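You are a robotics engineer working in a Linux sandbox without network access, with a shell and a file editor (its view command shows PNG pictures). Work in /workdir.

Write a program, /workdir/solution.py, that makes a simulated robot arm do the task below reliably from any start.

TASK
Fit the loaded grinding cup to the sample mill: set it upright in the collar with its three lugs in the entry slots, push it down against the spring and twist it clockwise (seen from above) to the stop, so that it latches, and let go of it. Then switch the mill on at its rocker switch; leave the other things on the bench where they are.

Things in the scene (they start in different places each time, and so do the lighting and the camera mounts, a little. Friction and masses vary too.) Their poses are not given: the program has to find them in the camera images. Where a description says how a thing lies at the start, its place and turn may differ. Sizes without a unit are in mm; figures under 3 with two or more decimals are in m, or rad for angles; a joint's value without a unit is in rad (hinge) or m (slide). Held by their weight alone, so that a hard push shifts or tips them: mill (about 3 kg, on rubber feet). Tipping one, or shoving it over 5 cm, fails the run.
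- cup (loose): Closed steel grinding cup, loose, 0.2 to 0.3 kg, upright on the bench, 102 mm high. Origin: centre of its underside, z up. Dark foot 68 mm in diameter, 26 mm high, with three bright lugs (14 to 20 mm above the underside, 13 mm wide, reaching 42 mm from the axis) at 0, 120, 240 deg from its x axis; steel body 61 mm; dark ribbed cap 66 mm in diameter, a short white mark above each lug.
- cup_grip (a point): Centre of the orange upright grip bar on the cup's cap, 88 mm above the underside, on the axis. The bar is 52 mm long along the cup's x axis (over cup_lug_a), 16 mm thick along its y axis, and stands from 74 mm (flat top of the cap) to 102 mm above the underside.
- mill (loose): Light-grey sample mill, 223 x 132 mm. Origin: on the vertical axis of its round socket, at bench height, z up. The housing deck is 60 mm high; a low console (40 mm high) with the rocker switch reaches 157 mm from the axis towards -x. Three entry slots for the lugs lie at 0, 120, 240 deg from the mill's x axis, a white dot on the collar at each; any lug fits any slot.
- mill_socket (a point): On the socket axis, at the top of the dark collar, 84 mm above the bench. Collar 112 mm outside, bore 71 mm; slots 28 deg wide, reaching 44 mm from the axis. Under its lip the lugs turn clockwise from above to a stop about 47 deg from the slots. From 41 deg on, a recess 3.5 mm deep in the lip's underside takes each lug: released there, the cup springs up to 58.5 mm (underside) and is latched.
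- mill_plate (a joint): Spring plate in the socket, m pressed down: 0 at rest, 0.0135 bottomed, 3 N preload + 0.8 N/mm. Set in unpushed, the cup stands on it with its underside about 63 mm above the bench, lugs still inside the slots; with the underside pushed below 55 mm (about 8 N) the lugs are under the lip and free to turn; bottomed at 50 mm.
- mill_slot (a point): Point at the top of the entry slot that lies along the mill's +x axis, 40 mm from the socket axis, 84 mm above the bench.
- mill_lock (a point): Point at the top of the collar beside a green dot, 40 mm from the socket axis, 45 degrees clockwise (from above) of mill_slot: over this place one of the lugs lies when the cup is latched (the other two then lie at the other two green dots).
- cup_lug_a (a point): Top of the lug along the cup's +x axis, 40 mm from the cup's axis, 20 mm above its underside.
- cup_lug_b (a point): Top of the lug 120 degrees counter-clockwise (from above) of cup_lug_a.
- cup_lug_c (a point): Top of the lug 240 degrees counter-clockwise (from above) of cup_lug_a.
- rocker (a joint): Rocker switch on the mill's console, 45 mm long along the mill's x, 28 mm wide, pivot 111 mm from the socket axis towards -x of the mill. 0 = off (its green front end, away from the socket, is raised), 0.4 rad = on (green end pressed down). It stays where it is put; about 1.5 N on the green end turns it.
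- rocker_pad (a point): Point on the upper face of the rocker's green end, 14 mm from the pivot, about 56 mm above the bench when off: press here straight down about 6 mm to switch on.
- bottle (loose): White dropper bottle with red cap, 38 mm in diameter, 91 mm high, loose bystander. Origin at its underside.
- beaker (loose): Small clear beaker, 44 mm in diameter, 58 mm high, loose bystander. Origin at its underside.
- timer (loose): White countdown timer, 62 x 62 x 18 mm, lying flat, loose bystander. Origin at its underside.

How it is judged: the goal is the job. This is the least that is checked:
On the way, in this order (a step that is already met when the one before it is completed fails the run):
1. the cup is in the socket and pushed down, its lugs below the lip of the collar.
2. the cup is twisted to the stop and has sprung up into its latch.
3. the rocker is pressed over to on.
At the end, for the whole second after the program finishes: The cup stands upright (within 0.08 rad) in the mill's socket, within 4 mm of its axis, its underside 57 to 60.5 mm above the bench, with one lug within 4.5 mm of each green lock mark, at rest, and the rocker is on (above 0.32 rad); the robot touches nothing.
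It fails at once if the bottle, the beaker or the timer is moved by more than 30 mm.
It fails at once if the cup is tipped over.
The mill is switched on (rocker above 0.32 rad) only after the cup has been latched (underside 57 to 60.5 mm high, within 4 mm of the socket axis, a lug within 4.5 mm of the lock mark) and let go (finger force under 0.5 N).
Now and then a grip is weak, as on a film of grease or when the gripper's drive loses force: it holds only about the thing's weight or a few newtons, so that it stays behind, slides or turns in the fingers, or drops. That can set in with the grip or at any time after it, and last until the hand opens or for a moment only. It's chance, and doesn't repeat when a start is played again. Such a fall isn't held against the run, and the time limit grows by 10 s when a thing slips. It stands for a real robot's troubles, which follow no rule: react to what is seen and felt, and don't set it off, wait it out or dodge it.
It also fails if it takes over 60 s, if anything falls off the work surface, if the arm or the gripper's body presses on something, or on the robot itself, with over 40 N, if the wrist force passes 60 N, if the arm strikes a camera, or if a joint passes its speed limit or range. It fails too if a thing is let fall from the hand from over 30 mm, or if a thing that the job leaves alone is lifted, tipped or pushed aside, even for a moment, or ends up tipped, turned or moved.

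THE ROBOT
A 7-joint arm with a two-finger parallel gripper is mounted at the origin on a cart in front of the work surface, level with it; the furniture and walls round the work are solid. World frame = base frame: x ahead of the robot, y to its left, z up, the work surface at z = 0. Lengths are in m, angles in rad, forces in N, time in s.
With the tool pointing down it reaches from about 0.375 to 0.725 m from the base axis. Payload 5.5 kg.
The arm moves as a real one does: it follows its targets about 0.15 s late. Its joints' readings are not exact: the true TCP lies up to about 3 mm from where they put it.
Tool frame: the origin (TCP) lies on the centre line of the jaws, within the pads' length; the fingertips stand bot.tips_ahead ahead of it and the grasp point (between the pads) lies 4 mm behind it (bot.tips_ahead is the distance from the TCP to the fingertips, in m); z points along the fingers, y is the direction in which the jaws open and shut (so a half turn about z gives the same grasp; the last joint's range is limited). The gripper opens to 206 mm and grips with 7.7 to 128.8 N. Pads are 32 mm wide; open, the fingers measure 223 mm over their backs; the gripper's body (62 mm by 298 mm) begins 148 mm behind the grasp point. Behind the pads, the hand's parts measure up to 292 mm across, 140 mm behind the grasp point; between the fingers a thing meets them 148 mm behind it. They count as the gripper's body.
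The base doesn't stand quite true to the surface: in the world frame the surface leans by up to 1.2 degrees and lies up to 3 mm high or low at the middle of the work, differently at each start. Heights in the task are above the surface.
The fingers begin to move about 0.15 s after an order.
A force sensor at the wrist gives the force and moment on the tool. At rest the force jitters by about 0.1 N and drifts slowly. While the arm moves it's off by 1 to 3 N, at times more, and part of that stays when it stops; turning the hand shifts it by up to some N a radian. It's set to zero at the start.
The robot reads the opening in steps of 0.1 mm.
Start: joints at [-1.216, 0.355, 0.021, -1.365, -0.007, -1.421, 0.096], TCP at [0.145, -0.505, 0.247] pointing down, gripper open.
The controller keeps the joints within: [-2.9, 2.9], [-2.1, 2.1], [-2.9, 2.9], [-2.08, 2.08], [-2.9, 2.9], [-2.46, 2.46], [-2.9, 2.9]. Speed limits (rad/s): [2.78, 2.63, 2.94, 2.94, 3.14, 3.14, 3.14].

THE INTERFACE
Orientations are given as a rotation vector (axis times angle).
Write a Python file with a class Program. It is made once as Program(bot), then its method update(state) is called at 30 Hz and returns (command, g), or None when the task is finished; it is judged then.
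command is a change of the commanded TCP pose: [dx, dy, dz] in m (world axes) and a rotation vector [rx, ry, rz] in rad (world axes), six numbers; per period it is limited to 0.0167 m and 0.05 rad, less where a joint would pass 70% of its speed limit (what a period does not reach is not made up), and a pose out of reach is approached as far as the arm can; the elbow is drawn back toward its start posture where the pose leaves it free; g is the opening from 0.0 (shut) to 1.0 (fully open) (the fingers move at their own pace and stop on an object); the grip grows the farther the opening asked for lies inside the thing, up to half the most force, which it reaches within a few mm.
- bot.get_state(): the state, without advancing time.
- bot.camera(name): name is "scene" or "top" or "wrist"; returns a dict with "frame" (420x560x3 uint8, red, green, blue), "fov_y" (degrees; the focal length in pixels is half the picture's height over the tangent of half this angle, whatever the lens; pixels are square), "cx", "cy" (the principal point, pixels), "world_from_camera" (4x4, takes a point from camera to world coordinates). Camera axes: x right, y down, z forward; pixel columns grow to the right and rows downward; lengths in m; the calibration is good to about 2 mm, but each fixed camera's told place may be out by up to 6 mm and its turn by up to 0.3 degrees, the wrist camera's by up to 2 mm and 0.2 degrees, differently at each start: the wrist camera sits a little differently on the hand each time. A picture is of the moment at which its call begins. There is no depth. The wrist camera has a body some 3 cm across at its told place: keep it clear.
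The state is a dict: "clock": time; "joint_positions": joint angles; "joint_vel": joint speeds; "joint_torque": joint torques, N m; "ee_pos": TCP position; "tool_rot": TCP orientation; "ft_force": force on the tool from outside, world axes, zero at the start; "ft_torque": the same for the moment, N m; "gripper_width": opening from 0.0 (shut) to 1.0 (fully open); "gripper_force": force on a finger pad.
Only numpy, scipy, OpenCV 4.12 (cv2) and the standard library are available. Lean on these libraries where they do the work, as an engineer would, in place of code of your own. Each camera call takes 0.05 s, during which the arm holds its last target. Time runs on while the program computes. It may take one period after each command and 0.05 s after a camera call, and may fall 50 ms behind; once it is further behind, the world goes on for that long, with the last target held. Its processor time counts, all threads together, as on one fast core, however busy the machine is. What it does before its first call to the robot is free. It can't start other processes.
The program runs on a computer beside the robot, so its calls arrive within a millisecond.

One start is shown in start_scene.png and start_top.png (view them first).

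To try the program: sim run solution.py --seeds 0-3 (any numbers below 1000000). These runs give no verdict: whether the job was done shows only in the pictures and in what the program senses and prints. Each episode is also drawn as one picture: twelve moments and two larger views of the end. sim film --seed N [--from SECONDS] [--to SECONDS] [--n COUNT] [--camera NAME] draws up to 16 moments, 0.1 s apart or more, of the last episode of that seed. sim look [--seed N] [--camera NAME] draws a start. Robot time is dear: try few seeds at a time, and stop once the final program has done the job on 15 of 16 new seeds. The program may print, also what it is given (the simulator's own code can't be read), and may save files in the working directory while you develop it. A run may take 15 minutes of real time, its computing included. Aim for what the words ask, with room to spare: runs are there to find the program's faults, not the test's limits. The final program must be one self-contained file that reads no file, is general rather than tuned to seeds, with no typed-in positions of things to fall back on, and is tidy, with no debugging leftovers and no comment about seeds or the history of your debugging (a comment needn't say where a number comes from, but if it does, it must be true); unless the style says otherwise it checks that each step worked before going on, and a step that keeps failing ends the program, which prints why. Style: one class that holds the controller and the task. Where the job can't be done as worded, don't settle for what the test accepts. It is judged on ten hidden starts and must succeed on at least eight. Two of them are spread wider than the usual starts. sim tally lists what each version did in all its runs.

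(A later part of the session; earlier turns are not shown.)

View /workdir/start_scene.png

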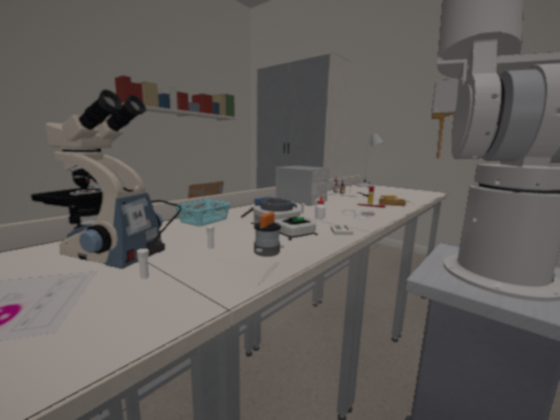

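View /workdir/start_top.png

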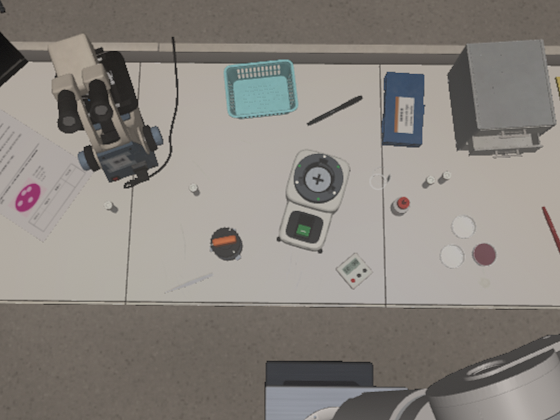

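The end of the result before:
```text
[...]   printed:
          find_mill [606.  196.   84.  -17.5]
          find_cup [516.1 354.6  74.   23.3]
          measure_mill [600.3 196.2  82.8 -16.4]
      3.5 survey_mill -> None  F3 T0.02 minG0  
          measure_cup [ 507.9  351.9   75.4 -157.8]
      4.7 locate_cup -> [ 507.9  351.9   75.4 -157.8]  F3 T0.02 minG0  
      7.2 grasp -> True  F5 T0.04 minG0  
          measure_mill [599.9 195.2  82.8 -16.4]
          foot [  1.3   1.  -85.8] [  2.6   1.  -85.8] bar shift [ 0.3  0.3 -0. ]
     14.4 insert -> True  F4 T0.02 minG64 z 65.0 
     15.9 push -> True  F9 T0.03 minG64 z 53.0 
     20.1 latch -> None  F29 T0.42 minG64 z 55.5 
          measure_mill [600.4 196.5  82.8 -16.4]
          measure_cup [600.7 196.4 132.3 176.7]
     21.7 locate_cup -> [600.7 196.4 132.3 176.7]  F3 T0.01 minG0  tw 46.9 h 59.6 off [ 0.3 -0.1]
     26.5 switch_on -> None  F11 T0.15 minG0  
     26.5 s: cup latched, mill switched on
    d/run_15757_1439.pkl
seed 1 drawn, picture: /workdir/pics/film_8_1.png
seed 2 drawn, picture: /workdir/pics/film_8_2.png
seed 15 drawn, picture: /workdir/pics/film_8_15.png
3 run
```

```bash
cd /workdir; cat > lg.py <<'E'
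import pickle,sys,numpy as np
from scipy.spatial.transform import Rotation as R
np.set_printoptions(precision=1,suppress=True,linewidth=200)
D,L,H=pickle.load(open(sys.argv[1],'rb')); a,b,k=map(float,sys.argv[2:5])
for st,t,tare,ph in L[::int(k)]:
    if a<st['clock']<b:
        x=R.from_rotvec(st['tool_rot']).apply([1,0,0])
        print('%.2f %-8s'%(st['clock'],ph),t[:3]*1e3,(st['ee_pos']-t[:3])*1e3,'%.1f %.1f'%(np.degrees(t[3]),np.degrees(np.arctan2(x[1],x[0]))),st['ft_force']-tare,'%.2f %.1f %.0f'%(st['ft_torque'][2],st['gripper_width']*206,st['gripper_force']))
E
python3 lg.py d/run_15755_1436.pkl 16.4 21.6 2;  python3 lg.py d/run_15755_1436.pkl 24.8 28 2; python3 lg.py d/run_15757_1435.pkl 15.8 20.6 3
```

View /workdir/pics/film_8_1.png

```text
16.47 push     [507.1 204.4 137.3] [ 0.1 -0.   1.5] 18.1 18.1 [-1.1 -0.7 10.1] 0.04 15.8 64
16.53 push     [507.  204.4 137. ] [0.1 0.  1.4] 18.1 18.1 [-1.2 -0.7 10.4] 0.04 15.8 64
16.60 push     [507.  204.4 136.8] [0.2 0.  1.3] 18.1 18.1 [-1.1 -0.7 10.8] 0.04 15.8 64
16.67 push     [507.  204.4 136.6] [0.2 0.  1.3] 18.1 18.1 [-1.2 -0.8 11. ] 0.04 15.8 64
16.73 push     [507.  204.4 136.4] [0.2 0.  1.2] 18.1 18.1 [-1.2 -0.6 11.3] 0.04 15.8 64
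16.80 push     [507.  204.4 136.3] [0.2 0.  1.1] 18.1 18.1 [-1.2 -0.8 11.3] 0.05 15.8 64
16.87 push     [507.  204.4 136.2] [0.2 0.  1.1] 18.1 18.1 [-1.2 -0.8 11.4] 0.04 15.8 64
16.93 push     [507.  204.4 136.1] [0.2 0.  1.1] 18.1 18.1 [-1.2 -0.8 11.6] 0.04 15.8 64
17.00 latch    [507.  204.4 136.1] [0.2 0.  1. ] 17.8 18.1 [-1.3 -0.8 11.7] 0.05 15.8 64
17.07 latch    [507.  204.4 136.1] [0.2 0.  0.9] 17.1 18.0 [-1.1 -0.9 11.5] 0.06 15.8 64
17.13 latch    [507.  204.4 136.1] [0.1 0.  0.8] 16.1 17.7 [-0.3 -0.2 11.8] 0.05 15.8 64
17.20 latch    [507.  204.4 136.1] [-0.1 -0.1  0.5] 14.6 17.0 [ 0.6  0.4 11.7] 0.04 15.8 64
17.27 latch    [507.  204.4 136.1] [-0.5 -0.3  0.2] 12.8 15.9 [ 1.1 -0.1 11.9] 0.03 15.8 64
17.33 latch    [507.  204.4 136.1] [-1.2 -0.6 -0.3] 10.8 14.5 [ 1.5  0.1 11.9] 0.04 15.8 64
17.40 latch    [507.1 204.4 136.1] [-1.5 -1.  -0.6] 8.8 12.9 [ 4.4 -0.5 13. ] 0.13 15.8 64
17.47 latch    [507.2 204.4 136.1] [-1.5 -1.3 -0.7] 6.9 11.0 [ 3.5 -0.8 12.8] 0.13 15.8 64
17.53 latch    [507.3 204.4 136.1] [-1.4 -1.2 -0.7] 4.9 9.1 [ 1.1 -0.5 12.8] 0.09 15.8 64
17.60 latch    [507.3 204.4 136.1] [-1.4 -1.  -0.9] 2.9 7.1 [-0.3 -0.7 13.2] 0.07 15.8 64
17.67 latch    [507.3 204.4 136.1] [-1.3 -0.9 -1. ] 0.9 5.2 [-0.5 -0.8 13. ] 0.06 15.8 64
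17.73 latch    [507.3 204.4 136.1] [-1.2 -0.7 -1. ] -1.1 3.2 [-0.1  0.3 13.1] 0.06 15.8 64
17.80 latch    [507.3 204.4 136.1] [-1.1 -0.6 -1.1] -3.1 1.2 [-0.4 -0.2 13.1] 0.07 15.8 64
17.87 latch    [507.3 204.4 136.1] [-0.9 -0.5 -1. ] -5.1 -0.8 [ 0.4 -0.2 13.4] 0.05 15.8 64
17.93 latch    [507.3 204.4 136.1] [-0.7 -0.4 -1. ] -7.0 -2.8 [-0.   0.3 13. ] 0.06 15.8 64
18.00 latch    [507.3 204.4 136.1] [-0.6 -0.4 -1. ] -9.0 -4.8 [-0.3 -0.3 13.1] 0.06 15.8 64
18.07 latch    [507.3 204.4 136.1] [-0.4 -0.3 -1. ] -11.0 -6.7 [ 0.4  0.  13.3] 0.06 15.8 64
18.13 latch    [507.3 204.4 136.1] [-0.2 -0.3 -1. ] -13.0 -8.7 [ 0.1 -0.2 13.1] 0.07 15.8 64
18.20 latch    [507.3 204.4 136.1] [-0.1 -0.2 -1. ] -15.0 -10.7 [ 0.5 -0.5 13.4] 0.05 15.8 64
18.27 latch    [507.3 204.4 136.1] [ 0.1 -0.2 -1. ] -17.0 -12.7 [ 0.5 -0.4 13.2] 0.06 15.8 64
18.33 latch    [507.3 204.4 136.1] [ 0.2 -0.1 -1. ] -18.8 -14.7 [ 0.8 -0.5 13. ] 0.06 15.8 64
18.40 latch    [507.3 204.4 136.1] [ 0.4 -0.1 -1. ] -20.3 -16.6 [ 0.6 -0.8 13. ] 0.05 15.8 64
18.47 latch    [507.3 204.4 136.1] [ 0.5 -0.1 -1. ] -21.6 -18.3 [ 0.1 -0.7 13.3] 0.05 15.8 64
18.53 latch    [507.3 204.4 136.1] [ 0.6 -0.1 -1. ] -22.6 -19.8 [-0.2 -0.7 13.7] 0.05 15.8 64
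18.60 latch    [507.3 204.4 136.1] [ 0.7 -0.1 -1. ] -23.4 -21.1 [ 0.1 -0.7 12.9] 0.05 15.8 64
18.67 latch    [507.3 204.4 136.1] [ 0.8 -0.1 -1. ] -24.0 -22.1 [ 0.7 -1.  13.1] 0.05 15.8 64
18.73 latch    [507.3 204.4 136.1] [ 0.8 -0.1 -1. ] -24.5 -23.0 [ 0.4 -1.2 13.2] 0.06 15.8 64
18.80 latch    [507.3 204.4 136.1] [ 0.8 -0.  -1. ] -25.0 -23.7 [ 0.7 -0.7 13. ] 0.06 15.8 64
18.87 latch    [507.3 204.4 136.1] [ 0.8 -0.  -1. ] -25.3 -24.2 [ 0.7 -0.9 13.3] 0.05 15.8 64
18.93 latch    [507.3 204.4 136.1] [ 0.8 -0.  -1. ] -25.6 -24.7 [ 0.7 -1.1 13.2] 0.05 15.8 64
19.00 latch    [507.3 204.4 136.1] [ 0.8 -0.  -1. ] -25.8 -25.1 [ 0.6 -0.9 12.9] 0.05 15.8 64
19.07 latch    [507.3 204.4 136.1] [ 0.8 -0.  -1. ] -26.1 -25.5 [ 0.6 -1.2 12.8] 0.05 15.8 64
19.13 latch    [507.3 204.4 136.1] [ 0.8 -0.  -1. ] -26.4 -25.8 [ 0.7 -1.3 12.9] 0.04 15.8 64
19.20 latch    [507.3 204.4 136.1] [ 0.7  0.2 -1. ] -26.6 -26.1 [ 1.3 -3.6 13.2] 0.04 15.8 64
19.27 latch    [507.3 204.3 136.1] [ 0.5  0.9 -1.1] -26.9 -26.4 [ 1.5 -3.2 13. ] 0.02 15.8 64
19.33 latch    [507.3 204.2 136.1] [ 0.3  1.8 -1.3] -27.2 -26.6 [ 1.2 -3.  13.2] 0.02 15.8 64
19.40 latch    [507.3 204.1 136.1] [ 0.3  2.3 -1.4] -27.5 -26.8 [ 0.7 -3.7 17.7] 0.06 15.8 64
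19.47 latch    [507.3 204.  136.5] [ 0.4  2.4 -1.8] -27.7 -27.1 [-1.2 -2.7 22.7] 0.07 15.8 64
19.53 latch    [507.3 204.  137.3] [ 0.5  2.5 -2.7] -28.0 -27.4 [-0.6 -1.9 27.1] 0.10 15.8 64
19.60 latch    [507.3 203.9 138.1] [ 0.5  2.4 -3.5] -28.3 -27.6 [ 0.5 -0.5 31.4] 0.12 15.8 64
19.67 latch    [507.3 203.9 138.9] [ 0.4  2.4 -4.3] -28.5 -27.9 [ 1.9  0.2 28.6] 0.11 15.8 64
19.73 latch    [507.4 203.9 139.6] [ 0.1  2.3 -4.8] -28.8 -28.2 [ 3.4 -0.4 14.5] 0.04 15.8 64
19.80 latch    [507.5 203.9 139.6] [-0.5  2.2 -4.7] -29.1 -28.4 [ 4.1 -0.9 12.7] 0.08 15.8 64
19.87 latch    [507.6 203.9 139.6] [-0.8  2.1 -4.5] -29.3 -28.7 [ 4.  -0.8 11.8] 0.12 15.8 64
19.93 latch    [507.7 203.9 139.6] [-1.   2.  -4.4] -29.6 -28.9 [ 3.7 -1.1 11.5] 0.13 15.8 64
20.00 latch    [507.8 203.9 139.6] [-1.1  1.8 -4.3] -29.9 -29.2 [ 3.6 -1.3 11.3] 0.15 15.8 64
20.07 latch    [507.9 203.9 139.6] [-1.1  1.7 -4.3] -30.1 -29.5 [ 3.2 -1.8 11.3] 0.16 15.8 64
20.13 latch    [508.  203.9 139.6] [-1.2  1.7 -4.3] -30.4 -29.7 [ 3.2 -1.6 11.3] 0.22 15.8 64
20.20 latch    [508.1 203.9 139.6] [-1.1  1.7 -4.3] -30.7 -30.0 [ 3.3 -1.5 11.1] 0.32 15.8 64
20.27 latch    [508.1 203.8 139.6] [-1.1  1.7 -4.3] -29.3 -30.2 [ 3.3 -1.7 10.3] 0.43 15.8 64
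20.33 latch    [508.1 203.8 139.6] [-1.   1.7 -4.2] -29.3 -30.1 [ 1.3 -2.3  9. ] 0.28 15.8 64
20.40 latch    [508.1 203.8 139.6] [-0.8  1.8 -4. ] -29.3 -29.8 [-0.3 -3.5 10.9] 0.07 15.8 64
20.47 latch    [508.1 203.8 139.6] [-0.6  1.9 -3.7] -29.3 -29.6 [-0.8 -3.9 11.2] 0.05 15.8 64
20.53 latch    [508.1 203.8 139.6] [-0.3  2.1 -3.4] -29.3 -29.5 [-1.3 -3.4 11.6] 0.07 15.8 64
20.60 latch    [508.1 203.8 139.9] [-0.1  2.3 -3.5] -29.3 -29.4 [-2.6 -3.8 10.9] 0.09 15.8 64
20.67 latch    [508.1 203.7 140.4] [ 0.   2.4 -3.8] -29.3 -29.4 [-2.3 -3.7 10.2] 0.09 15.8 64
20.73 latch    [508.  203.6 140.9] [ 0.1  2.6 -4.1] -29.3 -29.4 [-1.9 -3.5 10.2] 0.07 15.8 64
20.80 latch    [508.  203.5 141.4] [ 0.1  2.6 -4.3] -29.3 -29.3 [-1.4 -3.3  9.9] 0.04 15.8 64
20.87 latch    [508.  203.4 141.9] [ 0.1  2.7 -4.3] -29.3 -29.3 [-1.2 -3.1  9.7] 0.05 15.8 64
20.93 latch    [508.  203.3 142.4] [ 0.1  2.8 -4.3] -29.3 -29.3 [-0.7 -2.6  9.4] 0.04 15.8 64
21.00 latch    [508.  203.2 142.9] [ 0.1  2.8 -4.4] -29.3 -29.3 [-0.2 -1.8  9.2] 0.05 15.8 64
21.07 latch    [508.  203.2 143.4] [ 0.   2.8 -4.5] -29.3 -29.2 [ 0.3 -1.7  9.1] 0.05 15.8 64
21.13 latch    [508.  203.2 143.9] [-0.   2.8 -4.6] -29.3 -29.2 [ 0.9 -1.2  8.6] 0.05 15.8 64
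21.20 latch    [508.  203.2 144.4] [-0.1  2.8 -4.7] -29.3 -29.2 [ 1.7 -0.9  8.1] 0.06 15.8 64
21.27 start    [508.  203.2 144.6] [-0.2  2.7 -4.6] -29.3 -29.2 [ 2.3 -0.7  8. ] 0.07 15.8 64
21.33 start    [508.  203.2 144.6] [-0.2  2.7 -4.2] -29.3 -29.2 [ 2.2 -0.6  8.2] 0.06 15.8 64
21.40 start    [508.  203.2 144.6] [-0.2  2.7 -4. ] -29.3 -29.2 [ 1.4 -0.5  3. ] 0.02 16.7 0
21.47 start    [508.  203.2 144.6] [-0.7  2.7 -3.8] -29.3 -29.3 [ 0.5 -0.4  2.1] 0.01 27.9 0
21.53 start    [508.  203.2 144.6] [-1.1  2.1 -3.2] -29.3 -29.2 [-0.  -0.5  2.1] 0.02 43.2 0
24.85 switch_on [374.8 161.3  78.6] [-0.9 -2.2 12.2] 18.1 17.8 [0.5 0.  1.1] 0.01 2.0 0
24.92 switch_on [374.8 161.3  78.6] [-1.3 -2.4  5.5] 18.1 17.9 [ 0.2  0.1 -0.1] 0.03 2.0 0
24.98 switch_on [374.8 161.3  78.6] [-1.2 -2.1  2.3] 18.1 17.9 [ 0.4 -0.4  0.4] 0.01 2.0 0
25.05 switch_on [374.8 161.3  78.6] [-0.3 -1.3  1.4] 18.1 17.9 [0.5 0.  1.7] 0.02 2.0 0
25.12 switch_on [374.8 161.3  78.6] [ 0.2 -0.7  1.3] 18.1 18.0 [0.9 0.  2.3] 0.02 2.0 0
25.18 switch_on [374.8 161.3  77.8] [ 0.3 -0.2  2. ] 18.1 18.0 [0.5 0.1 2.1] 0.01 2.0 0
25.25 switch_on [374.8 161.3  77. ] [0.6 0.2 2.7] 18.1 18.1 [0.3 0.1 2.4] 0.01 2.0 0
25.32 switch_on [374.8 161.3  76.2] [1.  0.6 3.2] 18.1 18.1 [0.6 0.1 2.5] 0.02 2.0 0
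25.38 switch_on [374.8 161.3  75.4] [1.2 0.8 3.2] 18.1 18.1 [0.4 0.4 2.1] 0.02 2.0 0
25.45 switch_on [374.8 161.3  74.6] [1.  0.7 3. ] 18.1 18.1 [ 0.5 -0.1  2.1] 0.02 2.0 0
25.52 switch_on [374.8 161.3  73.8] [0.5 0.4 2.6] 18.1 18.1 [0.4 0.1 1.5] 0.02 2.0 0
25.58 switch_on [374.8 161.3  73. ] [-0.1  0.1  2.3] 18.1 18.1 [0.5 0.  2. ] 0.02 2.0 0
25.65 switch_on [374.8 161.3  72.6] [-0.4 -0.1  1.8] 18.1 18.1 [ 0.3 -0.   1.9] 0.03 2.0 0
25.72 switch_on [374.8 161.3  72.1] [-0.5 -0.2  1.5] 18.1 18.1 [ 0.3 -0.1 -0.1] 0.02 2.0 0
25.78 switch_on [374.8 161.3  71.6] [-0.5 -0.2  1.4] 18.1 18.1 [0.1 0.1 0. ] 0.01 2.0 0
25.85 switch_on [374.8 161.3  71.2] [-0.3 -0.1  1.5] 18.1 18.1 [0.5 0.2 0.2] 0.02 2.0 0
25.92 switch_on [374.8 161.3  70.7] [-0.2 -0.   1.5] 18.1 18.1 [0.2 0.2 0.2] 0.02 2.0 0
25.98 switch_on [374.8 161.3  70.2] [-0.1  0.   1.6] 18.1 18.1 [0.1 0.2 0.1] 0.02 2.0 0
26.05 switch_on [374.8 161.3  69.8] [-0.   0.   1.6] 18.1 18.1 [ 0.6 -0.   0.4] 0.01 2.0 0
26.12 switch_on [374.8 161.3  69.3] [-0.2 -0.   1.5] 18.1 18.1 [ 0.2 -0.2 -0. ] 0.01 2.0 0
26.18 switch_on [374.8 161.3  68.8] [-0.4 -0.1  1.5] 18.1 18.1 [-0.6  0.1  1.5] 0.00 2.0 1
26.25 switch_on [374.8 161.3  68.4] [-0.6 -0.2  1.5] 18.1 18.1 [-0.8 -0.2  1.7] 0.01 2.0 1
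26.32 switch_on [374.8 161.3  67.9] [-0.5 -0.2  1.5] 18.1 18.1 [-0.6 -0.1  1.7] 0.01 2.0 1
26.38 switch_on [374.8 161.3  67.4] [-0.4 -0.2  1.5] 18.1 18.1 [-1.  -0.2  1.9] 0.02 2.0 1
26.45 switch_on [374.8 161.3  67. ] [-0.3 -0.1  1.5] 18.1 18.1 [-1.2 -0.3  2. ] 0.02 2.0 1
26.52 switch_on [374.8 161.3  66.5] [-0.3 -0.1  1.5] 18.1 18.1 [-1.2 -0.5  2.2] 0.01 2.0 1
26.58 switch_on [374.8 161.3  66. ] [-0.2 -0.1  1.5] 18.1 18.1 [-1.4 -0.4  2.1] 0.02 2.0 1
26.65 switch_on [374.8 161.3  65.6] [-0.2 -0.1  1.5] 18.1 18.1 [-1.5 -0.6  2.4] 0.01 2.0 1
26.72 switch_on [374.8 161.3  65.1] [-0.2 -0.1  1.5] 18.1 18.1 [-1.8 -0.6  2.4] 0.03 2.0 1
26.78 switch_on [374.8 161.3  64.6] [-0.2 -0.1  1.5] 18.1 18.1 [-1.7 -0.6  2.4] 0.02 2.0 1
26.85 switch_on [374.8 161.3  64.2] [-0.2 -0.1  1.5] 18.1 18.1 [-2.1 -0.7  2.5] 0.02 2.0 1
26.92 switch_on [374.8 161.3  63.7] [-0.1 -0.1  1.5] 18.1 18.1 [-1.9 -0.7  2.4] 0.01 2.0 1
26.98 switch_on [374.8 161.3  63.2] [-0.1 -0.1  1.5] 18.1 18.1 [-2.2 -0.7  2.4] 0.02 2.0 1
27.05 switch_on [374.8 161.3  62.8] [-0.1 -0.   1.4] 18.1 18.1 [-2.3 -0.6  2.4] 0.02 2.0 1
27.12 switch_on [374.8 161.3  62.3] [-0.1 -0.   1.4] 18.1 18.1 [-2.4 -1.   2.6] 0.02 2.0 1
27.18 switch_on [374.8 161.3  61.8] [-0.1 -0.   1.5] 18.1 18.1 [-2.6 -1.   4.3] 0.02 2.0 2
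27.25 switch_on [374.8 161.3  64.4] [-0.2 -0.1 -1.4] 18.1 18.1 [-1.7  0.   9.1] -0.02 2.0 5
27.32 switch_on [374.8 161.3  68.8] [-0.2 -0.1 -5.8] 18.1 18.1 [-0.9  0.4  8.4] -0.03 2.0 4
27.38 switch_on [374.8 161.3  76.2] [ -0.3  -0.2 -13.1] 18.1 18.1 [2.3 2.  4.3] -0.06 2.0 2
27.45 switch_on [374.8 161.3  85.2] [ -2.2  -1.1 -19.6] 18.1 18.1 [ 0.   0.3 -3. ] 0.01 2.0 0
27.52 switch_on [374.8 161.3  94.1] [ -4.1  -2.  -22. ] 18.1 18.1 [-0.9 -1.  -1. ] 0.03 2.0 0
27.58 switch_on [374.8 161.3 101.5] [ -3.   -1.4 -20. ] 18.1 18.1 [-0.6  0.4 -0.3] 0.02 2.0 0
27.65 switch_on [374.8 161.3 105.9] [ -0.4  -0.  -14.3] 18.1 18.1 [ 0.6 -0.5  0.4] 0.02 2.0 0
27.72 switch_on [374.8 161.3 106.6] [ 1.8  1.2 -6.4] 18.1 18.1 [0.  0.5 1.8] 0.02 2.0 0
27.78 switch_on [374.8 161.3 106.6] [ 2.9  1.8 -1.2] 18.1 18.1 [0.1 0.3 2.1] 0.02 2.0 0
27.85 switch_on [374.8 161.3 106.6] [2.4 1.6 0.6] 18.1 18.1 [0.3 0.3 1.2] 0.02 2.0 0
15.90 push     [652.7  57.2 136.7] [0.2 0.  1.4] 41.7 41.7 [-0.9  0.6 10.3] 0.01 15.8 64
16.00 push     [652.7  57.2 136.4] [0.2 0.  1.3] 41.7 41.7 [-1.3  0.2 11.2] 0.01 15.8 64
16.10 push     [652.7  57.2 136.2] [0.2 0.  1.1] 41.7 41.7 [-1.2  0.6 11.2] 0.02 15.8 64
16.20 push     [652.7  57.2 136. ] [0.2 0.  1.1] 41.7 41.7 [-1.3  0.6 11.3] 0.02 15.8 64
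16.30 latch    [652.7  57.2 135.9] [0.2 0.  1. ] 41.6 41.7 [-1.2  0.7 11.3] 0.02 15.8 64
16.40 latch    [652.7  57.2 135.9] [0.2 0.  0.9] 40.8 41.7 [-1.1  0.6 11.6] 0.04 15.8 64
16.50 latch    [652.7  57.2 135.9] [ 0.  -0.1  0.6] 39.1 41.0 [-0.3  0.3 11.6] 0.04 15.8 64
16.60 latch    [652.7  57.2 135.9] [-0.6 -0.3  0.1] 36.5 39.6 [ 0.9 -0.5 12. ] 0.02 15.8 64
16.70 latch    [652.8  57.2 135.9] [-1.3 -0.4 -0.6] 33.5 37.4 [ 4.5  0.5 13.9] 0.14 15.8 64
16.80 latch    [653.   57.2 135.9] [-1.5 -0.4 -0.8] 30.5 34.7 [ 2.8 -0.  12.9] 0.12 15.8 64
16.90 latch    [653.   57.2 135.9] [-1.3 -0.4 -1. ] 27.5 31.8 [-1.  -0.5 12.8] 0.07 15.8 64
17.00 latch    [653.   57.2 135.9] [-1.1 -0.4 -1.2] 24.6 28.8 [-1.4 -0.3 13.8] 0.08 15.8 64
17.10 latch    [653.   57.2 135.9] [-1.  -0.3 -1.3] 21.6 25.9 [-1.4  0.4 13.4] 0.07 15.8 64
17.20 latch    [652.9  57.2 135.9] [-0.8 -0.3 -1.3] 18.6 22.9 [-2.2  0.3 12.8] 0.07 15.8 64
17.30 latch    [652.9  57.2 135.9] [-0.6 -0.3 -1.2] 15.6 19.9 [-2.1 -0.2 12.8] 0.07 15.8 64
17.40 latch    [652.8  57.2 135.9] [-0.4 -0.3 -1.2] 12.6 16.9 [-2.  -0.4 13.4] 0.07 15.8 64
17.50 latch    [652.7  57.2 135.9] [-0.2 -0.2 -1.2] 9.7 14.0 [-1.4 -0.6 12.8] 0.07 15.8 64
17.60 latch    [652.7  57.2 135.9] [-0.1 -0.1 -1.2] 6.7 11.0 [-1.5 -0.1 13.8] 0.08 15.8 64
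17.70 latch    [652.7  57.2 135.9] [ 0.1 -0.1 -1.2] 4.0 8.0 [-1.5  0.6 13.4] 0.06 15.8 64
17.80 latch    [652.6  57.2 135.9] [ 0.2 -0.1 -1.2] 2.1 5.3 [-1.3  0.7 13.1] 0.09 15.8 64
17.90 latch    [652.6  57.2 135.9] [ 0.3 -0.  -1.2] 0.7 3.2 [-1.4  1.1 13.6] 0.08 15.8 64
18.00 latch    [652.6  57.2 135.9] [ 0.3  0.  -1.2] -0.3 1.6 [-1.3  0.9 13.9] 0.09 15.8 64
18.10 latch    [652.6  57.2 135.9] [ 0.3  0.1 -1.2] -1.1 0.3 [-1.2  1.  13.5] 0.08 15.8 64
18.20 latch    [652.5  57.2 135.9] [ 0.4  0.1 -1.2] -1.6 -0.6 [-1.3  1.2 13.4] 0.08 15.8 64
18.30 latch    [652.5  57.3 135.9] [ 0.4  0.1 -1.2] -2.1 -1.3 [-1.2  1.4 13.6] 0.08 15.8 64
18.40 latch    [652.5  57.3 135.9] [ 0.4  0.  -1.2] -2.5 -1.8 [-1.1  1.3 13.3] 0.07 15.8 64
18.50 latch    [652.5  57.3 135.9] [ 0.4  0.3 -1.3] -2.9 -2.3 [-0.9 -1.1 14.9] 0.07 15.8 64
18.60 latch    [652.5  57.2 136.1] [ 0.5  1.  -1.5] -3.3 -2.7 [-1.2 -2.8 18.4] 0.05 15.8 64
18.70 latch    [652.5  57.1 136.7] [ 0.7  1.7 -2.3] -3.7 -3.0 [-0.8 -3.  21.9] 0.04 15.8 64
18.80 latch    [652.5  57.  137.9] [ 0.8  2.1 -3.5] -4.1 -3.4 [-1.  -2.9 25. ] 0.09 15.8 64
18.90 latch    [652.5  56.9 139.1] [ 0.6  2.2 -4.8] -4.5 -3.8 [ 1.3 -1.5 29.2] 0.06 15.8 64
19.00 latch    [652.5  56.9 140.3] [ 0.2  2.3 -5.9] -4.9 -4.2 [ 2.3 -1.5 22.5] 0.01 15.8 64
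19.10 latch    [652.6  56.8 140.8] [-0.7  2.7 -6.1] -5.3 -4.6 [ 1.7 -0.8 12.9] 0.02 15.8 64
19.20 latch    [652.7  56.8 140.8] [-0.9  2.7 -5.8] -5.7 -4.9 [ 2.5 -1.1 11.8] 0.21 15.8 64
19.30 latch    [652.8  56.8 140.8] [-0.9  2.8 -5.7] -6.1 -5.3 [ 2.7 -1.  10.9] 0.39 15.8 64
19.40 latch    [652.8  56.8 140.8] [-0.7  2.8 -5.5] -4.5 -5.3 [ 1.  -0.4 10.9] 0.22 15.8 64
19.50 latch    [652.8  56.8 140.8] [-0.4  3.  -5. ] -4.5 -4.8 [-1.3 -1.4 11.5] 0.07 15.8 64
19.60 latch    [652.8  56.8 140.8] [-0.   3.1 -4.5] -4.5 -4.6 [-2.6 -1.1 11.1] 0.09 15.8 64
19.70 latch    [652.7  56.8 141.3] [ 0.4  3.1 -4.7] -4.5 -4.5 [-3.1 -1.  11. ] 0.11 15.8 64
19.80 latch    [652.6  56.8 142. ] [ 0.7  3.1 -5. ] -4.5 -4.4 [-2.7 -1.2 10.5] 0.10 15.8 64
19.90 latch    [652.5  56.8 142.8] [ 0.9  3.2 -5.1] -4.5 -4.4 [-2.1 -1.1  9.6] 0.10 15.8 64
20.00 latch    [652.4  56.8 143.5] [ 1.   3.2 -5.2] -4.5 -4.3 [-1.5 -1.2  9.4] 0.09 15.8 64
20.10 latch    [652.4  56.8 144.3] [ 0.9  3.2 -5.2] -4.5 -4.3 [-0.8 -0.9  8.6] 0.07 15.8 64
20.20 latch    [652.4  56.8 145. ] [ 0.9  3.2 -5.4] -4.5 -4.3 [-0.1 -1.1  8.1] 0.06 15.8 64
20.30 latch    [652.4  56.8 145.8] [ 0.8  3.2 -5.6] -4.5 -4.3 [ 1.2 -0.8  7.9] 0.05 15.8 64
20.40 start    [652.4  56.8 145.8] [ 0.5  3.  -5. ] -4.5 -4.3 [2.  0.1 7.4] 0.01 15.8 64
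20.50 start    [652.4  56.8 145.8] [-0.4  2.6 -3.6] -4.5 -4.3 [-0.   0.4  3.4] 0.00 21.4 0
```

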